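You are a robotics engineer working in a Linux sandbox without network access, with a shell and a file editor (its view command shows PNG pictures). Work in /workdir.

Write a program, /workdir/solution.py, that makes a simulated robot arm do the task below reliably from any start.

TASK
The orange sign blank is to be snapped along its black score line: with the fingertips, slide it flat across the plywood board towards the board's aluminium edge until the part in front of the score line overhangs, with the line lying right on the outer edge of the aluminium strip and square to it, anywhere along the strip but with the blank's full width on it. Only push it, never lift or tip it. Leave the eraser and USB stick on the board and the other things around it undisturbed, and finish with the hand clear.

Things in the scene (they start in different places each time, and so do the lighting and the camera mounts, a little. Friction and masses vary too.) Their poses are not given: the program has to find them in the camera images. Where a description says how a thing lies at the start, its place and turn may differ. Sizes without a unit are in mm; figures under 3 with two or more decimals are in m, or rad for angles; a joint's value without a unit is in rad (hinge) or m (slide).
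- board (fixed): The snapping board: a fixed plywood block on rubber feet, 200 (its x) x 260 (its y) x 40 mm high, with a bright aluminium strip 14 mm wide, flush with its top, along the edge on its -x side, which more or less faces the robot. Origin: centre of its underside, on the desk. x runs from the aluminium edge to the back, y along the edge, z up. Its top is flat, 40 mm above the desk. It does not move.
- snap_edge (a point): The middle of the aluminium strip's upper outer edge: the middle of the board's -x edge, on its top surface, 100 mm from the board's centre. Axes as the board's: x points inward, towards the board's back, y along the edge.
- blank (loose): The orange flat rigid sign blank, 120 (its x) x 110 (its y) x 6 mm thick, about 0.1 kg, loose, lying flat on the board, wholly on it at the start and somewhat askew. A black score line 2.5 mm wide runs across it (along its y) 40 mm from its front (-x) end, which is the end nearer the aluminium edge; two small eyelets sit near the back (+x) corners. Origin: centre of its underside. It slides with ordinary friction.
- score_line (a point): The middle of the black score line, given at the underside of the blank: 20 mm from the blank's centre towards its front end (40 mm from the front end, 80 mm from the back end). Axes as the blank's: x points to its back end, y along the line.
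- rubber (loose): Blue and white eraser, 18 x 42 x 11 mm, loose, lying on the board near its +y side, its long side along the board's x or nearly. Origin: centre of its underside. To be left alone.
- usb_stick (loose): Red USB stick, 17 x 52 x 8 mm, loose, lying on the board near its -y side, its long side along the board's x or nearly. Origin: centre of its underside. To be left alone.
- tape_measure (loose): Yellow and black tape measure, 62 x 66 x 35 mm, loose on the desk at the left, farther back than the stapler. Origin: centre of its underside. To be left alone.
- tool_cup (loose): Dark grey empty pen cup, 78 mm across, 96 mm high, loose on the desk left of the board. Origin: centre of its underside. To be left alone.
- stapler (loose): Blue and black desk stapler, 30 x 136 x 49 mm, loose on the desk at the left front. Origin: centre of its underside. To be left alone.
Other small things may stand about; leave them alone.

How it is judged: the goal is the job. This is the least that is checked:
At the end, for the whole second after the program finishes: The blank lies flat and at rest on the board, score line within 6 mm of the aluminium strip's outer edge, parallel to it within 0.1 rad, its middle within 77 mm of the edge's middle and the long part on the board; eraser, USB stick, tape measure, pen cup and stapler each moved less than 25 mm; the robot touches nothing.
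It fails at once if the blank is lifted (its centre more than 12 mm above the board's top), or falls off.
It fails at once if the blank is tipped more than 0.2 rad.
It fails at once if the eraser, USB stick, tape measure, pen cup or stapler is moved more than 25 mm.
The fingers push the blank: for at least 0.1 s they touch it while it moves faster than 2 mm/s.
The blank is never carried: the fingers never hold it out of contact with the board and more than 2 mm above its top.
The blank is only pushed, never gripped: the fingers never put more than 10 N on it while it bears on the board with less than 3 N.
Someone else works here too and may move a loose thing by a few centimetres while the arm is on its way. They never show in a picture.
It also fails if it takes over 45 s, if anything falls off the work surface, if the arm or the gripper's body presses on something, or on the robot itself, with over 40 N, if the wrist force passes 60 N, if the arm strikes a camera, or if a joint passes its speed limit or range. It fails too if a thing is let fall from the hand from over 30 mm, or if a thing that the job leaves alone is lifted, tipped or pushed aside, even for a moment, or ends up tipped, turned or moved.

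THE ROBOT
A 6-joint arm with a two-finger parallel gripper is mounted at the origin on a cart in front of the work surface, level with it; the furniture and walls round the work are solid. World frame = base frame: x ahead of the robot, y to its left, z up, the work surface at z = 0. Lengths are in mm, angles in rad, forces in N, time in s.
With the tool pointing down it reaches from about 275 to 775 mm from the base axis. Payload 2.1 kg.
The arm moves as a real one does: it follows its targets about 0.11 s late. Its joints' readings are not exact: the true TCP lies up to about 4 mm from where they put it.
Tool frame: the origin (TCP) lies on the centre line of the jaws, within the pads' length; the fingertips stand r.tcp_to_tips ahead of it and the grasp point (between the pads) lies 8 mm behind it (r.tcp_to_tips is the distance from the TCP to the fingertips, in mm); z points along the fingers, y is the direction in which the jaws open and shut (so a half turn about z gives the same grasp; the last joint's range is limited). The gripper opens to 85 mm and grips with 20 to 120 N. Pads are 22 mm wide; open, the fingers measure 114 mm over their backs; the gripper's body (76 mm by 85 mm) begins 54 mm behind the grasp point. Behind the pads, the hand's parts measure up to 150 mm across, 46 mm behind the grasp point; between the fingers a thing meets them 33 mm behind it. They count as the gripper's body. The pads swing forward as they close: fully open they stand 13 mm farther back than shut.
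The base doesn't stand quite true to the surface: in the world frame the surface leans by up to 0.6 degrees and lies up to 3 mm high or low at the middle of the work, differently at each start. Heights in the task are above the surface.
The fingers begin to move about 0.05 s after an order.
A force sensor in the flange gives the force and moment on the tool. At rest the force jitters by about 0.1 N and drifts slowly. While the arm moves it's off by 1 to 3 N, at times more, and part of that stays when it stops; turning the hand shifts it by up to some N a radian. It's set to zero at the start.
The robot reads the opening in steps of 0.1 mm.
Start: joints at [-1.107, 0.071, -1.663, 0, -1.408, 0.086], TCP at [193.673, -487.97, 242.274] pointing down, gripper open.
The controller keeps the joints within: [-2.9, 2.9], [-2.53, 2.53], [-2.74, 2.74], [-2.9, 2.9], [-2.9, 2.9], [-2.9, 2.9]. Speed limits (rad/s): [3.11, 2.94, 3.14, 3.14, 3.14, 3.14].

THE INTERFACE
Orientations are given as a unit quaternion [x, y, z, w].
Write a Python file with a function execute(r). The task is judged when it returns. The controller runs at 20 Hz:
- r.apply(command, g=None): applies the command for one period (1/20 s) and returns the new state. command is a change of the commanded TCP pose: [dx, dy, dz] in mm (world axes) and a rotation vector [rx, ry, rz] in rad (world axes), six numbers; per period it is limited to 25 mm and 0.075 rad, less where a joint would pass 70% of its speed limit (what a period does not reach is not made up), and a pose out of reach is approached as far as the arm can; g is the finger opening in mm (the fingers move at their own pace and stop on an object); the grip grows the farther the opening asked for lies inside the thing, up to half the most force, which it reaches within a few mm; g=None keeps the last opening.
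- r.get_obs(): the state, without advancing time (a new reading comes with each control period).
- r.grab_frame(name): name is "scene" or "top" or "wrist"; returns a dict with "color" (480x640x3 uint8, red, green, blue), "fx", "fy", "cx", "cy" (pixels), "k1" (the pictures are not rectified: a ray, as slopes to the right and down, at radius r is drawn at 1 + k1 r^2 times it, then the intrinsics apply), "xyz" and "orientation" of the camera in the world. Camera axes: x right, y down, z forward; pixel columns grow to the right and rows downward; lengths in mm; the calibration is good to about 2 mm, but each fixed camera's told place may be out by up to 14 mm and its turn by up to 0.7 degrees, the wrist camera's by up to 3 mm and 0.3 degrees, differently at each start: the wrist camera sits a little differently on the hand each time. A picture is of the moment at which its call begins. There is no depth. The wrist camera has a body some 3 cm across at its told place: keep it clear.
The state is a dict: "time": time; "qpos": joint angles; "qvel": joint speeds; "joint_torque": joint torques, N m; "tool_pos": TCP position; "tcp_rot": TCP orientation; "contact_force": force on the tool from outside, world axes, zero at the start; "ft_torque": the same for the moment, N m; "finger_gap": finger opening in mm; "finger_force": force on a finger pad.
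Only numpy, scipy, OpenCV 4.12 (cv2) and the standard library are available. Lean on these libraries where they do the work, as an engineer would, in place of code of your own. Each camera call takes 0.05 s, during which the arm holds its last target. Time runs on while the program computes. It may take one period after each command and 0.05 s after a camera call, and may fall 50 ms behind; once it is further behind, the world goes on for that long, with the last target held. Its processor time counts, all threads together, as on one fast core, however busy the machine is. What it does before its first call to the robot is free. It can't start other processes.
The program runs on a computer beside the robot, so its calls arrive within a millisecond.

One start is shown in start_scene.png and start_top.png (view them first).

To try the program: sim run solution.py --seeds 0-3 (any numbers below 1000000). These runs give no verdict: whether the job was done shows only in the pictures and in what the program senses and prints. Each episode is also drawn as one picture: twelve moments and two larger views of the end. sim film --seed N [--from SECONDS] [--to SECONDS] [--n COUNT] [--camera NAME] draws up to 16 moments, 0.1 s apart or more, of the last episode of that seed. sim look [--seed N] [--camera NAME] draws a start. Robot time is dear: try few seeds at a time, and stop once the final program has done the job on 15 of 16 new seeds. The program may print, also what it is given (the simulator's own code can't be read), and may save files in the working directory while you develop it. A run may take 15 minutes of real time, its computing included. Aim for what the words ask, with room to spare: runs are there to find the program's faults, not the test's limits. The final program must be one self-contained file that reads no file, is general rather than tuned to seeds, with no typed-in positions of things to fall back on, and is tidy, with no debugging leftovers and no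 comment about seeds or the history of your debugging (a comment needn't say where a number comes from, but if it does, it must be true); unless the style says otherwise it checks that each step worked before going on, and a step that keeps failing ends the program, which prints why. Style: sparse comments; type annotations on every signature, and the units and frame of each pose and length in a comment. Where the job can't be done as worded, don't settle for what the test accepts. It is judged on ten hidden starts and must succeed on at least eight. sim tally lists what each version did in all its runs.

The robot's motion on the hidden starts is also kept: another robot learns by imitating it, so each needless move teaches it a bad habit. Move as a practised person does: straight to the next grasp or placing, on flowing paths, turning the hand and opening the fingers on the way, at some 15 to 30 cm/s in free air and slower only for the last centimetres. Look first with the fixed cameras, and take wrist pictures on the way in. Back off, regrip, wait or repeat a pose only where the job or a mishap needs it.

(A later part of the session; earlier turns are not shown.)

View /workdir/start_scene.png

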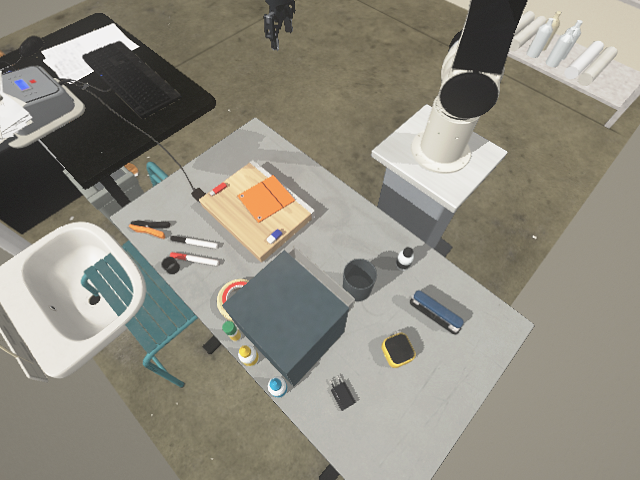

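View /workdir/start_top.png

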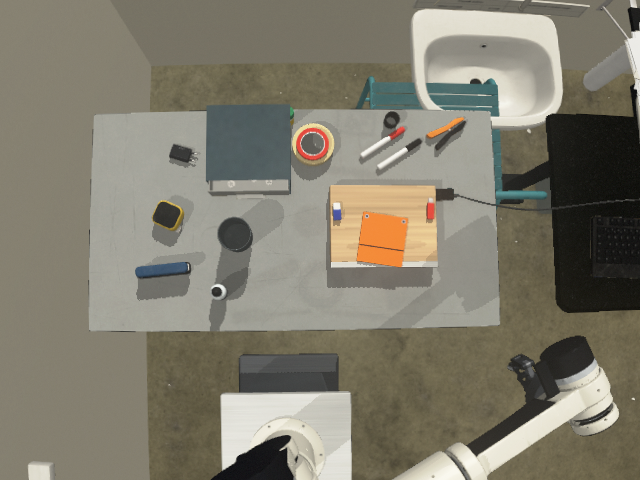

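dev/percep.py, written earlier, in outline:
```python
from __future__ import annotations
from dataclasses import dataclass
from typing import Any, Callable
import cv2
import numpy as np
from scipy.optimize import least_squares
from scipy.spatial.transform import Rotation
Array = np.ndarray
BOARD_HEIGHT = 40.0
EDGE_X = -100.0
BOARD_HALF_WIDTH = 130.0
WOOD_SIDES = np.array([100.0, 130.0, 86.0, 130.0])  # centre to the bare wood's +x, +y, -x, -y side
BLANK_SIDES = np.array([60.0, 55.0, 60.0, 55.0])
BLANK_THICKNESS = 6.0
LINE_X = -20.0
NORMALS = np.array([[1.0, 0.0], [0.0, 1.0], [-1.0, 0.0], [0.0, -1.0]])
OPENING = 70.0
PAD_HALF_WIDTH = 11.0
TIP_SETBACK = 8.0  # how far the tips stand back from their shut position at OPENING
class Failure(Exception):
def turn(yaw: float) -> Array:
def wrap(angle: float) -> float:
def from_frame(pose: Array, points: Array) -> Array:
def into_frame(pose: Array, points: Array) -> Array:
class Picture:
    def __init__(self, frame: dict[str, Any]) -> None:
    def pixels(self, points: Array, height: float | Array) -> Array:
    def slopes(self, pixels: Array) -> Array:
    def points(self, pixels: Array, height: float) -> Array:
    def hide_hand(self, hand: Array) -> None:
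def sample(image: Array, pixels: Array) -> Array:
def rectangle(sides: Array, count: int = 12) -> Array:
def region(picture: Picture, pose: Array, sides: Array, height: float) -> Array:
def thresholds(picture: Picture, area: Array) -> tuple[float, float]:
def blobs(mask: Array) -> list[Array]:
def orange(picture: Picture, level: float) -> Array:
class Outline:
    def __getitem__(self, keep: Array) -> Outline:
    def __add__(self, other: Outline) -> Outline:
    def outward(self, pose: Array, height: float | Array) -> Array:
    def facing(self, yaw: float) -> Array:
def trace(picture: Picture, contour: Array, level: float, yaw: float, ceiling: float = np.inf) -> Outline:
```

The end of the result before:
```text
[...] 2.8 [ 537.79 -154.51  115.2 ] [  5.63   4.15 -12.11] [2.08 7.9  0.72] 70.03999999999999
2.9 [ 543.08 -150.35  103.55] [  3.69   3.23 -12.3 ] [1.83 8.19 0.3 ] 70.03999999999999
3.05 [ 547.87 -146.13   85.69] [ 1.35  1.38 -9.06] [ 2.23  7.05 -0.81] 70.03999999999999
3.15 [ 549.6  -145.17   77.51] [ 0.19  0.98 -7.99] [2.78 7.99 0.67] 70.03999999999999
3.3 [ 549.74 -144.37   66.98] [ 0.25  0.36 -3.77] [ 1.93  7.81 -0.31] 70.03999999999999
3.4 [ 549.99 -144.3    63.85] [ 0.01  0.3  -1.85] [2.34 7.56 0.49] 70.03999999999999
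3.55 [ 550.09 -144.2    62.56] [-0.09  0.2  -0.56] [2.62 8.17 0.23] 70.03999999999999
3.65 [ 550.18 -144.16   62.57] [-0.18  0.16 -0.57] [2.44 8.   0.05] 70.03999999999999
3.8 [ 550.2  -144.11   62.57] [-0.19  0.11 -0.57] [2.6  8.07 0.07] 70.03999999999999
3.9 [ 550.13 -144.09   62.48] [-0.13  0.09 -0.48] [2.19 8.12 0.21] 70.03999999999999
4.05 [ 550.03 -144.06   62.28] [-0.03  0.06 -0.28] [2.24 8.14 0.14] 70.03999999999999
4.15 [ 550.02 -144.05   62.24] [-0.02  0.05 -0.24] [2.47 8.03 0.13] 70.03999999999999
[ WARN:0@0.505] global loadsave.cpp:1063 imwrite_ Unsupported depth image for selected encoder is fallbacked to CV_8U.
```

```bash
cd /workdir; cat > dev/t2.py <<'E'
import pickle,sys
sys.path.insert(0,'/workdir/dev')
from percep import *
np.set_printoptions(precision=2,suppress=True,linewidth=200)
for n,(bl,top) in enumerate([([469.5,-171.2,.12],36.7),([525.6,-206.3,-.68],34.5),([544.5,-201.5,-.647],37.5)]):
    d=pickle.load(open(f'/workdir/dev/app{n}.pkl','rb'));bl=np.array(bl)
    T=np.array([o['time'] for o,q in d['log']]);P=np.array([o['tool_pos'] for o,q in d['log']]);V=np.gradient(P,T,axis=0)
    obs=[]
    for ob,f in d['frames']:
        p=Picture(f);m=(p.warmth<.4).astype(np.uint8)
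        N,l,st,c=cv2.connectedComponentsWithStats(m)
        for k,e in enumerate(from_frame(bl,[[49,44],[49,-44]])):
            u=p.pixels(e[None],top+6)[0]
            i=np.argmin(np.linalg.norm(c-u,axis=1)+1e3*((st[:,4]<60)|(st[:,4]>900)))
            if np.linalg.norm(c[i]-u)<14 and 60<=st[i,4]<=900: obs.append((k,ob['time'],p.origin,p.slopes(c[i][None])[0],V[np.argmin(abs(T-ob['time']))],c[i]))
    K=np.array([o[0] for o in obs]);O=np.array([o[2] for o in obs]);S=np.array([o[3] for o in obs]);W=np.array([o[4] for o in obs])
    for lag in (0,1):
        def res(x):
            o=O-lag*x[6]*W/1000;E=x[:6].reshape(2,3)[K]
            return np.r_[(o[:,:2]+(S+x[7:9]/1000)*(o[:,2]-E[:,2])[:,None]-E[:,:2]).ravel(),x[7:9]/30,x[6]/1000]
        s=least_squares(res,np.r_[bl[:2],43,bl[:2],43,0,0,0]);x=s.x
        print(n,lag,x,'sep',np.linalg.norm(x[:3]-x[3:6]).round(2),'rms',np.std(s.fun).round(2),into_frame(bl,x[:2]),len(obs))
    for o in obs: print('   ',o[0],round(o[1],2),into_frame(bl,o[2][:2]+o[3]*(o[2][2]-top-6)),o[3],o[5])
E
python3 dev/t2.py
```

```text
0 0 [ 514.83 -118.86   45.53  525.99 -208.     46.57    0.     -2.23    6.88] sep 89.83 rms 0.21 [51.27 46.53] 17
0 1 [ 514.36 -119.48   45.62  525.48 -208.42   46.19   -4.22   -6.62    2.81] sep 89.64 rms 0.2 [50.72 45.98] 17
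    1 1.45 [ 54.25 -44.2 ] [0.38 0.55] [ 4.08 79.03]
    0 1.7 [52.93 45.96] [0.19 0.64] [ 4.71 95.44]
    1 1.7 [ 53.4  -44.03] [0.22 0.35] [120.02  37.53]
    0 1.95 [51.78 45.83] [0.04 0.46] [99.67 85.12]
    1 1.95 [ 52.07 -44.59] [0.08 0.16] [238.94  60.45]
    0 2.2 [51.11 45.52] [-0.11  0.31] [172.38 136.41]
    1 2.2 [ 51.39 -45.22] [-0.07 -0.02] [320.53 129.75]
    0 2.45 [50.7  45.42] [-0.27  0.19] [221.45 209.45]
    1 2.45 [ 50.91 -45.5 ] [-0.23 -0.17] [377.57 204.32]
    0 2.7 [50.29 45.51] [-0.43  0.1 ] [256.65 277.37]
    1 2.7 [ 50.57 -45.81] [-0.38 -0.31] [427.45 271.89]
    0 2.95 [49.88 45.55] [-0.59  0.05] [275.03 334.52]
    0 3.2 [49.6  45.72] [-0.7   0.03] [278.22 373.78]
    0 3.45 [49.43 45.76] [-0.76  0.03] [277.48 389.88]
    0 3.7 [49.41 45.83] [-0.76  0.03] [277.49 390.95]
    0 3.95 [49.41 45.79] [-0.76  0.03] [277.73 391.  ]
    0 4.2 [49.43 45.8 ] [-0.76  0.03] [277.73 391.04]
1 0 [ 592.33 -199.78   42.23  535.85 -269.74   42.35   -0.     -5.61   14.36] sep 89.92 rms 0.12 [47.79 47.03] 14
1 1 [ 592.18 -198.96   41.55  535.63 -269.4    42.43    3.42   -3.92   16.64] sep 90.34 rms 0.11 [47.15 47.57] 14
    1 1.45 [ 52.09 -44.18] [0.39 0.56] [ 37.85 197.9 ]
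    1 1.7 [ 51.78 -44.34] [0.21 0.46] [111.43 185.35]
    0 1.95 [51.37 45.61] [0.21 0.6 ] [ 61.62 202.57]
    1 1.95 [ 51.48 -44.54] [0.02 0.36] [190.77 196.86]
    0 2.2 [50.98 45.65] [0.04 0.53] [129.24 229.73]
    1 2.2 [ 50.98 -44.72] [-0.16  0.28] [266.72 230.06]
    0 2.45 [50.56 45.83] [-0.13  0.49] [188.78 271.11]
    1 2.45 [ 50.49 -44.82] [-0.35  0.21] [336.91 272.07]
    1 2.7 [ 49.76 -45.07] [-0.55  0.17] [397.76 317.23]
    0 3.2 [48.83 45.96] [-0.51  0.59] [261.39 396.24]
    0 3.45 [48.33 46.15] [-0.55  0.63] [259.04 412.42]
    0 3.7 [48.33 46.14] [-0.55  0.63] [259.23 413.27]
    0 3.95 [48.31 46.14] [-0.55  0.63] [259.11 413.38]
    0 4.2 [48.34 46.13] [-0.55  0.63] [259.04 413.42]
2 0 [ 617.23 -192.17   47.84  563.59 -262.76   47.65   -0.     19.7    23.01] sep 88.66 rms 0.51 [52.41 51.29] 13
2 1 [ 617.11 -192.28   47.8   563.46 -262.85   47.61   -0.67   18.77   22.41] sep 88.65 rms 0.51 [52.38 51.13] 13
    1 1.45 [ 51.52 -44.06] [0.46 0.56] [  5.87 177.23]
    1 1.7 [ 51.35 -44.26] [0.28 0.46] [ 82.66 157.45]
    0 1.95 [51.08 45.39] [0.28 0.59] [ 34.08 171.13]
    1 1.95 [ 50.99 -44.59] [0.1  0.35] [166.78 164.66]
    0 2.2 [50.82 45.36] [0.12 0.52] [104.23 195.98]
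    1 2.2 [ 50.81 -44.73] [-0.08  0.26] [245.98 195.96]
    0 2.45 [50.61 45.5 ] [-0.04  0.48] [164.43 236.33]
    1 2.45 [ 50.62 -45.  ] [-0.26  0.19] [317.91 236.93]
    0 2.7 [50.49 45.63] [-0.19  0.46] [208.27 278.87]
    1 2.7 [ 50.27 -45.16] [-0.44  0.13] [379.39 279.92]
    1 2.95 [ 49.97 -45.41] [-0.6   0.11] [423.84 321.5 ]
    1 3.2 [ 49.55 -42.85] [-0.71  0.12] [441.34 354.6 ]
    1 3.45 [ 47.97 -42.04] [-0.76  0.14] [447.02 371.75]
```

```bash
cd /workdir; cat > solution.py <<'E'
"""Slide the sign blank across the board until its score line lies on the aluminium edge.

The open fingers land behind the blank, feel for the board, and push the blank's back end at two
points, steering it square on the way. A wrist picture taken while leaving checks the result.

Lengths are in mm, angles in rad, times in s, forces in N; poses are in the world frame unless a
comment says otherwise. A flat pose is [x, y, yaw]: a thing's centre and the heading of its x axis.
A hand pose is [x, y, z, yaw] of the point between the fingertips, with the fingers pointing down.
"""
from __future__ import annotations

from dataclasses import dataclass
from typing import Any, Callable, Sequence

import cv2
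import numpy as np
from scipy.optimize import least_squares
from scipy.spatial.transform import Rotation

Array = np.ndarray

# A rectangle is given by the distances from its frame's origin to the sides with these normals.
NORMALS = np.array([[1.0, 0.0], [0.0, 1.0], [-1.0, 0.0], [0.0, -1.0]])
FRONT = 2
# Board frame, mm.
BOARD_HEIGHT = 40.0
EDGE_X = -100.0
WOOD_SIDES = np.array([100.0, 130.0, 86.0, 130.0])  # the top without the aluminium strip
# Blank frame, mm.
BLANK_SIDES = np.array([60.0, 55.0, 60.0, 55.0])
BLANK_THICKNESS = 6.0
LINE_X = -20.0
# Hand frame, mm.
OPENING = 70.0
FINGER_SIDES = np.array([11.0, OPENING / 2 + 12, 11.0, OPENING / 2 + 12])  # footprint of both fingers
TIP_SETBACK = 8.0  # at OPENING, from where the tips stand when shut
# Heights of the fingertips above the board's top, mm.
FEEL_HEIGHT = 6.0
PUSH_HEIGHT = 2.0
VIEW_HEIGHT = 120.0

RUN_IN = 8.0  # mm between the landed fingers and the blank
CLEARANCE = 6.0  # mm kept from other things on the board
LINE_TOLERANCE = 2.0  # mm
SKEW_TOLERANCE = 0.03  # rad
TOUCH_FORCE = 2.5  # N
PERIOD = 0.05  # s
TRAVEL_SPEED, PUSH_SPEED, FEEL_SPEED = 270.0, 70.0, 15.0  # mm/s
ATTEMPTS = 4


class Failure(Exception):
    """The job cannot go on."""


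def turn(yaw: float) -> Array:
    return np.array([[np.cos(yaw), -np.sin(yaw)], [np.sin(yaw), np.cos(yaw)]])


def wrap(angle: float) -> float:
    return (angle + np.pi) % (2 * np.pi) - np.pi


def ease(share: Array) -> Array:
    share = np.clip(share, 0.0, 1.0)
    return share * share * (3 - 2 * share)


def from_frame(pose: Array, points: Array | Sequence[float]) -> Array:
    """Points [x, y] (mm) in the frame of a flat pose -> the frame that pose is given in."""
    return np.asarray(points) @ turn(pose[2]).T + pose[:2]


def into_frame(pose: Array, points: Array) -> Array:
    """The inverse of from_frame."""
    return (points - pose[:2]) @ turn(pose[2])


def corners(sides: Array) -> Array:
    """Corners [x, y] (mm) of a rectangle, in its own frame."""
    return sides[[[0, 1], [2, 1], [2, 3], [0, 3]]] * [[1, 1], [-1, 1], [-1, -1], [1, -1]]


class Picture:
    """A camera frame with its geometry and its warmth (R - B) / R, which shadows hardly change."""

    def __init__(self, frame: dict[str, Any]) -> None:
        self.origin = np.asarray(frame["xyz"], float)  # world, mm
        self.rotation = Rotation.from_quat(frame["orientation"]).as_matrix()
        self.matrix = np.array([[frame["fx"], 0, frame["cx"]], [0, frame["fy"], frame["cy"]], [0, 0, 1.0]])
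        self.distortion = np.array([frame["k1"], 0.0, 0.0, 0.0])
        self.red, self.green, self.blue = cv2.split(cv2.GaussianBlur(frame["color"].astype(np.float32), (3, 3), 0.6))
        self.warmth = (self.red - self.blue) / np.maximum(self.red, 35.0)
        self.hidden = np.zeros(self.red.shape, bool)

    def pixels(self, points: Array, height: float) -> Array:
        """Pixels of world points [x, y] at a world height (mm)."""
        seen = (np.column_stack([points, np.full(len(points), height)]) - self.origin) @ self.rotation
        seen[:, 2] = np.maximum(seen[:, 2], 0.5 * np.linalg.norm(seen[:, :2], axis=1))
        return cv2.projectPoints(seen, np.zeros(3), np.zeros(3), self.matrix, self.distortion)[0][:, 0]

    def slopes(self, pixels: Array) -> Array:
        """World [x, y] travel of each pixel's ray per mm of descent."""
        flat = cv2.undistortPoints(pixels.astype(float)[:, None], self.matrix, self.distortion)[:, 0]
        rays = np.column_stack([flat, np.ones(len(flat))]) @ self.rotation.T
        return rays[:, :2] / -rays[:, 2:]

    def points(self, pixels: Array, height: float) -> Array:
        """World [x, y] (mm) where the pixels' rays reach a world height (mm)."""
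        return self.origin[:2] + self.slopes(pixels) * (self.origin[2] - height)

    def mask(self, pose: Array, polygon: Array, height: float) -> Array:
        """Mask of a polygon (mm) in the frame of a flat pose, at a world height (mm)."""
        outline = self.pixels(from_frame(pose, polygon), height).round().astype(np.int32)
        return cv2.fillPoly(np.zeros(self.red.shape, np.uint8), [outline], 1) > 0

    def hide_hand(self, hand: Array) -> None:
        inner, outer = OPENING / 2 - 5, OPENING / 2 + 20
        finger = np.array([[15, inner], [15, outer], [-5, outer + 22], [-12, 150], [-80, 150], [-80, 0],
                           [-48, 0], [-48, inner]])  # hand frame, mm, as seen against the fingertips' plane
        for side in (1, -1):
            self.hidden |= self.mask(hand[[0, 1, 3]], finger * [1, side], hand[2])

    def levels(self, area: Array) -> tuple[float, float]:
        """The warmths that part desk from wood and wood from blank in an area of the picture."""
        values = self.warmth[::4, ::4][(area & ~self.hidden)[::4, ::4]]
        means = np.array([0.08, 0.38, 0.8])
        for _ in range(3):
            kinds = np.digitize(values, (means[1:] + means[:-1]) / 2)
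            for kind in range(3):
                if np.count_nonzero(kinds == kind) > 40:
                    means[kind] = np.median(values[kinds == kind])
        return (means[0] + means[1]) / 2, (means[1] + means[2]) / 2

    def orange(self, level: float) -> Array:
        """Mask of the blank's colour, closed over the score line; green tells it from red things."""
        return morph((self.warmth > level) & (self.green > 1.35 * self.blue), cv2.MORPH_CLOSE, 7)


def morph(mask: Array, operation: int, size: int) -> Array:
    return cv2.morphologyEx(mask.astype(np.uint8), operation, np.ones((size, size), np.uint8)) > 0


def sample(image: Array, pixels: Array) -> Array:
    return cv2.remap(image, pixels[None].astype(np.float32), None, cv2.INTER_LINEAR,
                     borderMode=cv2.BORDER_REPLICATE)[0]


def blobs(mask: Array) -> list[Array]:
    """Outer contours (pixels) of all but specks, largest first."""
    found = cv2.findContours(mask.astype(np.uint8), cv2.RETR_EXTERNAL, cv2.CHAIN_APPROX_NONE)[0]
    return [c[:, 0] for c in sorted(found, key=cv2.contourArea, reverse=True) if len(c) > 16]


@dataclass
class Outline:
    """Rays that graze the sides of a level rectangle."""

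    origins: Array  # world, mm
    slopes: Array
    sides: Array  # indices into NORMALS

    @staticmethod
    def empty() -> Outline:
        return Outline(np.empty((0, 3)), np.empty((0, 2)), np.empty(0, int))

    def __getitem__(self, keep: Array) -> Outline:
        return Outline(self.origins[keep], self.slopes[keep], self.sides[keep])

    def __add__(self, other: Outline) -> Outline:
        return Outline(np.vstack([self.origins, other.origins]), np.vstack([self.slopes, other.slopes]),
                       np.concatenate([self.sides, other.sides]))

    def misfit(self, pose: Array, sides: Array, height: float | Array) -> Array:
        """How far (mm) each ray passes outside a rectangle at a flat pose and a world height (mm)."""
        points = self.origins[:, :2] + self.slopes * (self.origins[:, 2] - height)[:, None]
        return (into_frame(pose, points) * NORMALS[self.sides]).sum(axis=1) - sides[self.sides]

    def facing(self, yaw: float) -> Array:
        """Which rays come from outside, and so graze the foot of a side face, not its top."""
        return (self.slopes @ turn(yaw) * NORMALS[self.sides]).sum(axis=1) < 0


def trace(picture: Picture, mask: Array, level: float, yaw: float, ceiling: float = np.inf) -> Outline:
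    """Outline of the mask's largest blob, where the warmth crosses level from below ceiling."""
    found = blobs(mask)
    if not found:
        return Outline.empty()
    contour = found[0]
    along = np.roll(contour, -5, axis=0) - np.roll(contour, 5, axis=0)
    length = np.linalg.norm(along, axis=1)
    keep = (length > 9) & ~picture.hidden[contour[:, 1], contour[:, 0]]
    keep &= ((contour > 5) & (contour < np.array(mask.shape[::-1]) - 6)).all(axis=1)
    keep &= np.arange(len(contour)) % (1 + len(contour) // 500) == 0
    if not keep.any():
        return Outline.empty()
    pixels, out = contour[keep].astype(float), along[keep, ::-1] * [-1, 1] / length[keep, None]
    deep, inside, outside = (sample(picture.warmth, pixels + step * out) for step in (-3.0, -0.5, 1.5))
    pixels += out * (2 * np.clip((inside - level) / np.maximum(inside - outside, 1e-3), 0, 1) - 0.5)[:, None]
    slopes = picture.slopes(pixels)
    tangents = (picture.slopes(pixels + out[:, ::-1] * [1, -1]) - slopes) @ turn(yaw)
    pixel_size = np.linalg.norm(tangents, axis=1)
    match = (tangents[:, ::-1] * [1, -1]) @ NORMALS.T / pixel_size[:, None]
    sides = match.argmax(axis=1)
    good = (match.max(axis=1) > 0.85) & (deep < ceiling) & (outside < level + 0.05)
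    extent = pixel_size * (picture.origin[2] - BOARD_HEIGHT) * (1 + len(contour) // 500)  # mm per ray
    good &= np.bincount(sides, extent * good, minlength=4)[sides] > 18
    return Outline(np.tile(picture.origin, (len(pixels), 1)), slopes, sides)[good]


def fit(misfit: Callable[[Array], Array], guess: Array, spread: Array) -> Array | None:
    """Robust fit that keeps to the guess in what the data leave open; None if the data disagree."""
    best = guess
    if len(misfit(best)) < 20:
        return None
    for loss, scale in (("soft_l1", 2.0), ("cauchy", 0.7)):
        best = least_squares(lambda p: np.append(misfit(p), (p - guess) / spread), best, x_scale=spread,
                             loss=loss, f_scale=scale, max_nfev=20, ftol=1e-4).x
    return best if np.mean(np.abs(misfit(best)) < 2.5) > 0.6 else None


def spot_blank(picture: Picture) -> Array | None:
    """Rough flat pose of the blank in a picture that shows all of it."""
    height = BOARD_HEIGHT + BLANK_THICKNESS
    across = np.linspace(-40, 40, 15)  # blank frame, mm

    def line_brightness(pose: Array) -> float:
        lines = (np.column_stack([np.full(len(across), LINE_X + shift), across]) for shift in range(-5, 6))
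        return min(np.median(sample(picture.red, picture.pixels(from_frame(pose, line), height))) for line in lines)

    for level in (0.6, 0.52, 0.68):
        for contour in blobs(picture.orange(level))[:12]:
            points = picture.points(contour, height).astype(np.float32)
            centre, size, angle = cv2.minAreaRect(points)
            filled = cv2.contourArea(points) > 0.8 * size[0] * size[1]
            if filled and np.allclose(sorted(size), 2 * BLANK_SIDES[[1, 0]], atol=12):
                poses = [np.array([*centre, wrap(np.radians(angle + 90 * k))]) for k in range(4)]
                return min(poses, key=line_brightness)
    return None


def find_blank(picture: Picture, area: Array, level: float, guess: Array, top: float) -> Array | None:
    """Flat pose of the blank lying at world height top (mm)."""
    outline = trace(picture, picture.orange(level) & area, level, guess[2])
    heights = top + BLANK_THICKNESS * ~outline.facing(guess[2])
    return fit(lambda pose: outline.misfit(pose, BLANK_SIDES, heights), guess, np.array([50, 50, 0.5]))


def trace_wood(picture: Picture, area: Array, levels: tuple[float, float], yaw: float) -> Outline:
    """The borders of the board's bare top that no side face blurs."""
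    wood = morph((picture.warmth > levels[0]) & area, cv2.MORPH_OPEN, 5)
    outline = trace(picture, wood, levels[0], yaw, levels[1])
    return outline[~outline.facing(yaw) | (outline.sides == FRONT)]


class Scene:
    """Where the board, the blank and the things beside it are, kept up to date from pictures."""

    def __init__(self, picture: Picture) -> None:
        """Start from a fixed camera's picture."""
        rough = spot_blank(picture)
        if rough is None:
            raise Failure("the blank is not in the picture")
        area = picture.mask(rough, corners(np.full(4, 230.0)), BOARD_HEIGHT)
        levels = picture.levels(area)
        blank = find_blank(picture, area, levels[1], rough, BOARD_HEIGHT)
        wood = trace_wood(picture, area, levels, rough[2])
        board = fit(lambda pose: wood.misfit(pose, WOOD_SIDES, BOARD_HEIGHT), rough, np.array([50, 50, 0.5]))
        if blank is None or board is None:
            raise Failure("the outlines of the blank and the board do not fit their sizes")
        self.blank, self.board = blank, board  # flat poses
        self.top = BOARD_HEIGHT  # world height of the board's top as the camera sees it, mm
        self.wood = Outline.empty()
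        self.measured = False
        self.things = np.empty((0, 2))  # board frame, mm
        self.find_things(picture, levels)

    def line(self) -> Array:
        """Flat pose of the score line's middle in the board's frame."""
        middle = into_frame(self.board, from_frame(self.blank, [LINE_X, 0.0]))
        return np.append(middle, wrap(self.blank[2] - self.board[2]))

    def find_things(self, picture: Picture, levels: tuple[float, float]) -> None:
        """Outline whatever on the wood is not wood or blank; keep the old outlines where it is out of view."""
        clear = picture.mask(self.board, corners(WOOD_SIDES - 5), self.top) & ~picture.hidden
        clear &= ~picture.mask(self.blank, corners(BLANK_SIDES), self.top + BLANK_THICKNESS)
        red = (picture.warmth > levels[1]) & (picture.green < 1.35 * picture.blue)
        found = blobs(morph(((picture.warmth < levels[0]) | red) & clear, cv2.MORPH_OPEN, 3))
        things = [into_frame(self.board, picture.points(contour[::3], self.top + 5)) for contour in found]
        if len(self.things):
            old = picture.pixels(from_frame(self.board, self.things), self.top + 5)
            framed = ((old > 0) & (old < np.array(clear.shape[::-1]))).all(axis=1)
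            things.append(self.things[~framed | (sample(picture.hidden.astype(np.float32), old) > 0)])
        self.things = np.vstack([np.empty((0, 2)), *things])

    def see(self, picture: Picture) -> tuple[Array | None, Array, tuple[float, float]]:
        """The blank's flat pose in a wrist picture, with the area searched and its warmth levels."""
        area = picture.mask(self.board, corners(WOOD_SIDES + [45, 45, 90, 45]), self.top)
        levels = picture.levels(area)
        return find_blank(picture, area, levels[1], self.blank, self.top), area, levels

    def survey(self, picture: Picture) -> bool:
        """Update from a wrist picture; True if it shows both the blank and the strip."""
        area = picture.mask(self.board, corners(WOOD_SIDES + [45, 45, 90, 45]), self.top)
        levels = picture.levels(area)
        strip_seen = self.fit_board(trace_wood(picture, area, levels, self.board[2]))
        blank = find_blank(picture, area, levels[1], self.blank, self.top)
        if blank is None:
            return False
        shift = (blank[:2] - self.blank[:2]) @ turn(self.board[2])[:, 0]  # along the board's x, mm
        if self.measured and not strip_seen and abs(shift) < 3 and abs(blank[2] - self.blank[2]) < 0.02:
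            # So small a shift comes from the change of view, so it holds for the board too.
            self.board[:2] = from_frame(self.board, [shift, 0.0])
        self.blank = blank
        if strip_seen:
            self.measured = True
            self.find_things(picture, levels)
        return strip_seen

    def fit_board(self, seen: Outline) -> bool:
        """Fit the board to all wrist outlines so far, provided that the newest shows the strip."""
        strip = seen[seen.sides == FRONT]
        if len(strip.sides) < 20:
            return False
        wood = self.wood + seen
        best = fit(lambda p: wood.misfit(p[:3], WOOD_SIDES, p[3]), np.append(self.board, self.top),
                   np.array([50, 50, 0.5, 3]))
        if best is None:
            return False
        errors = strip.misfit(best[:3], WOOD_SIDES, best[3])
        errors = errors[np.abs(errors) < 3]
        if len(errors) < 20:
            return False
        self.wood, self.top = wood, best[3]
        self.board = np.append(from_frame(best[:3], [-np.median(errors), 0.0]), best[2])
        return True


@dataclass
class Push:
    """A push at one end of the blank; both paths run from first touch to the finish."""

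    blank: Array  # flat poses
    hand: Array  # flat poses
    end: int  # +1 at the back end, -1 at the front end
    gap: float  # least distance from other things, mm

    def landing(self) -> Array:
        """Flat pose of the hand just short of the blank."""
        return np.append(from_frame(self.hand[0], [self.end * RUN_IN, 0.0]), self.hand[0, 2])


def lay_out_push(scene: Scene, goal_x: float, drift: float, offset: float) -> Push:
    """Steer the line square and to goal_x, drifting sideways (board frame, mm), pushing offset mm off centre."""
    x, y, skew = scene.line()
    end = 1 if goal_x < x else -1
    share = np.linspace(0, 1, 30)
    skews = skew * np.clip(1 - share / 0.75, 0, 1) ** 1.5
    ys = y + np.cumsum(np.tan(skews) * np.diff(share, prepend=0)) * (goal_x - x) + drift * ease(share)
    middles = from_frame(scene.board, np.column_stack([x + (goal_x - x) * share, ys]))
    lines = np.column_stack([middles, scene.board[2] + skews])
    reach = end * (BLANK_SIDES[0] + FINGER_SIDES[0])
    blank, hand = (np.array([np.append(from_frame(line, point), line[2]) for line in lines])
                   for point in ([-LINE_X, 0.0], [reach - LINE_X, offset]))
    push = Push(blank, hand, end, np.inf)
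    things = from_frame(scene.board, scene.things)
    for poses, sides in ((blank[4::5], BLANK_SIDES), ([push.landing(), *hand[4::5]], FINGER_SIDES)):
        for pose in poses:
            outside = (into_frame(pose, things) @ NORMALS.T - sides).max(axis=1)
            push.gap = outside.min(initial=push.gap)
    return push


def plan_push(scene: Scene) -> Push:
    """The plainest push that keeps clear of other things and keeps the blank's full width on the strip."""
    x, y, skew = scene.line()
    run_needed = 150 * max(abs(skew) - SKEW_TOLERANCE / 2, 0)  # mm of travel to turn the blank square
    goal_x = EDGE_X if abs(x - EDGE_X) >= run_needed else EDGE_X + 30
    room = WOOD_SIDES[1] - BLANK_SIDES[1] - 8
    most = 0.25 * abs(goal_x - x)
    pushes = []
    for share in (0, 0.5, -0.5, 1, -1):
        drift = np.clip(np.clip(y + share * most, -room, room) - y, -most, most)
        for offset in (0.0, 8.0, -8.0):
            pushes.append(lay_out_push(scene, goal_x, drift, offset))
            if pushes[-1].gap >= CLEARANCE:
                return pushes[-1]
    return max(pushes, key=lambda push: push.gap)


class Track:
    """A path of hand poses that is run through at a smooth speed and can be bent on the way."""

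    def __init__(self, poses: Array, speed: float, acceleration: float, end_speed: float = 0.0) -> None:
        self.poses = poses
        self.top_speed, self.end_speed, self.speed = speed, end_speed, 0.0  # mm/s
        self.acceleration = acceleration  # mm/s^2

    def marks(self) -> Array:
        """Distance (mm) to each pose; a turn counts as a distance where it would be the faster move."""
        steps = np.diff(self.poses, axis=0)
        return np.append(0, np.cumsum(np.maximum(np.linalg.norm(steps[:, :3], axis=1), 200 * np.abs(steps[:, 3]))))

    def left(self) -> float:
        return self.marks()[-1]

    def advance(self, duration: float) -> Array:
        """The hand pose after a further duration (s)."""
        marks, done = self.marks(), 0.0
        for _ in range(10):
            braking = np.sqrt(self.end_speed ** 2 + 2 * self.acceleration * max(marks[-1] - done, 0))
            self.speed = min(self.top_speed, self.speed + self.acceleration * duration / 10, braking)
            done += self.speed * duration / 10
        pose = np.array([np.interp(done, marks, column) for column in self.poses.T])
        self.poses = np.vstack([pose, self.poses[marks > done]])
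        return pose

    def bend(self, goal: Array) -> None:
        """End at another hand pose, making the change before the last part of the way."""
        marks = self.marks()
        self.poses = self.poses + np.outer(ease(marks / max(0.7 * marks[-1], 1e-6)), goal - self.poses[-1])


def sweep(start: Array, via: Sequence[Array], goal: Array) -> Array:
    """Hand poses on a cubic Bezier curve with two inner control points (world, mm), turning early."""
    u = np.linspace(0, 1, 200)[:, None]
    points = (1 - u) ** 3 * start[:3] + 3 * u * (1 - u) ** 2 * via[0] + 3 * u * u * (1 - u) * via[1] + u ** 3 * goal[:3]
    marks = np.append(0, np.cumsum(np.linalg.norm(np.diff(points, axis=0), axis=1)))
    return np.column_stack([points, start[3] + (goal[3] - start[3]) * ease(marks / (0.65 * marks[-1]))])


class Arm:
    """The robot, commanded in hand poses."""

    def __init__(self, robot: Any) -> None:
        self.robot = robot
        self.state = robot.get_obs()
        self.target = self.pose()

    def pose(self) -> Array:
        """The measured hand pose."""
        axes = Rotation.from_quat(self.state["tcp_rot"]).as_matrix()
        tips = self.state["tool_pos"] + axes[:, 2] * (self.robot.tcp_to_tips - TIP_SETBACK)
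        return np.append(tips, np.arctan2(axes[1, 0], axes[0, 0]))

    def force(self) -> Array:
        """Force on the hand, world axes, N."""
        return np.asarray(self.state["contact_force"])

    def move(self, pose: Array) -> None:
        """Aim at a hand pose for one period."""
        step = pose - self.target
        step /= max(1.0, np.linalg.norm(step[:3]) / 24, abs(step[3]) / 0.072)
        self.state = self.robot.apply([*step[:3], 0.0, 0.0, step[3]], OPENING)
        self.target = self.target + step

    def look(self) -> Picture:
        picture = Picture(self.robot.grab_frame("wrist"))
        picture.hide_hand(self.pose())
        self.state = self.robot.get_obs()
        return picture

    def follow(self, track: Track, looks: Sequence[float] = (), react: Callable[[Picture], None] | None = None) -> None:
        """Run a track, passing react a wrist picture at each of looks (mm before the end)."""
        looks = [look for look in looks if look < track.left()]
        rest = self.force()
        owed = 0.0
        while track.left() > 0:
            # A picture holds the target for a period; the steps on either side make up for it.
            look = bool(looks) and not owed and track.left() < looks[0]
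            self.move(track.advance(PERIOD * (1 + 0.5 * look + owed)))
            owed = 0.5 * look
            if np.linalg.norm(self.force() - rest) > 25:
                self.move(self.pose() + [0, 0, 10, 0])
                raise Failure("the hand ran into something")
            if look:
                looks.pop(0)
                react(self.look())


def land(arm: Arm, scene: Scene) -> None:
    """Bring the fingertips to just above the board beside the blank, measuring on the way."""
    def goal() -> Array:
        return np.insert(plan_push(scene).landing(), 2, scene.top + FEEL_HEIGHT)

    def react(picture: Picture) -> None:
        scene.survey(picture)
        track.bend(goal())

    start, first_goal = arm.target, goal()
    drop = start[2] - first_goal[2]
    via = [np.append((start[:2] + first_goal[:2]) / 2, start[2]), first_goal[:3] + [0, 0, 0.75 * drop]]
    track = Track(sweep(start, via, first_goal), TRAVEL_SPEED, 500.0, FEEL_SPEED)
    arm.follow(track, (270, 215, 160, 105, 55), react)
    if not scene.measured:
        raise Failure("the wrist camera did not find the blank and the strip")


def feel_board(arm: Arm, scene: Scene) -> float | None:
    """Sink until the fingertips touch; the hand's world height (mm) there, or None if nothing is felt."""
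    forces = [arm.force()[2]]
    while arm.target[2] > scene.top - 8:
        arm.move(arm.target - [0, 0, FEEL_SPEED * PERIOD, 0])
        forces.append(arm.force()[2])
        if forces[-1] - np.median(forces[:-1]) > TOUCH_FORCE:
            return arm.pose()[2]
    return None


def slide(arm: Arm, scene: Scene, height: float) -> int:
    """Push the blank with the fingertips at a world height (mm), if they landed right; the end they are at."""
    arm.move(np.insert(arm.target[[0, 1, 3]], 2, height))
    scene.survey(arm.look())
    push = plan_push(scene)
    off = into_frame(push.landing(), arm.target[:2])
    if abs(off[0]) > RUN_IN - 3 or abs(off[1]) > 10 or abs(arm.target[3] - push.hand[0, 2]) > 0.06:
        print("The blank moved as the hand landed.")
        return push.end
    if push.gap < 1:
        raise Failure("the blank cannot reach the edge without touching something")
    hands = np.insert(push.hand, 2, height, axis=1)
    track = Track(np.vstack([np.linspace(arm.target, hands[0], 8)[:-1], hands]), PUSH_SPEED, 200.0)
    finish = push.blank[-1]

    def react(picture: Picture) -> None:
        scene.blank = push.blank[np.linalg.norm(push.hand[:, :2] - hand[:2], axis=1).argmin()] if False else scene.blank

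    def react(picture: Picture) -> None:
        hand = seen_from[0]

    run = np.linalg.norm(hands[-1, :2] - hands[0, :2])
    arm.follow(track)
    return push.end
E
echo
```

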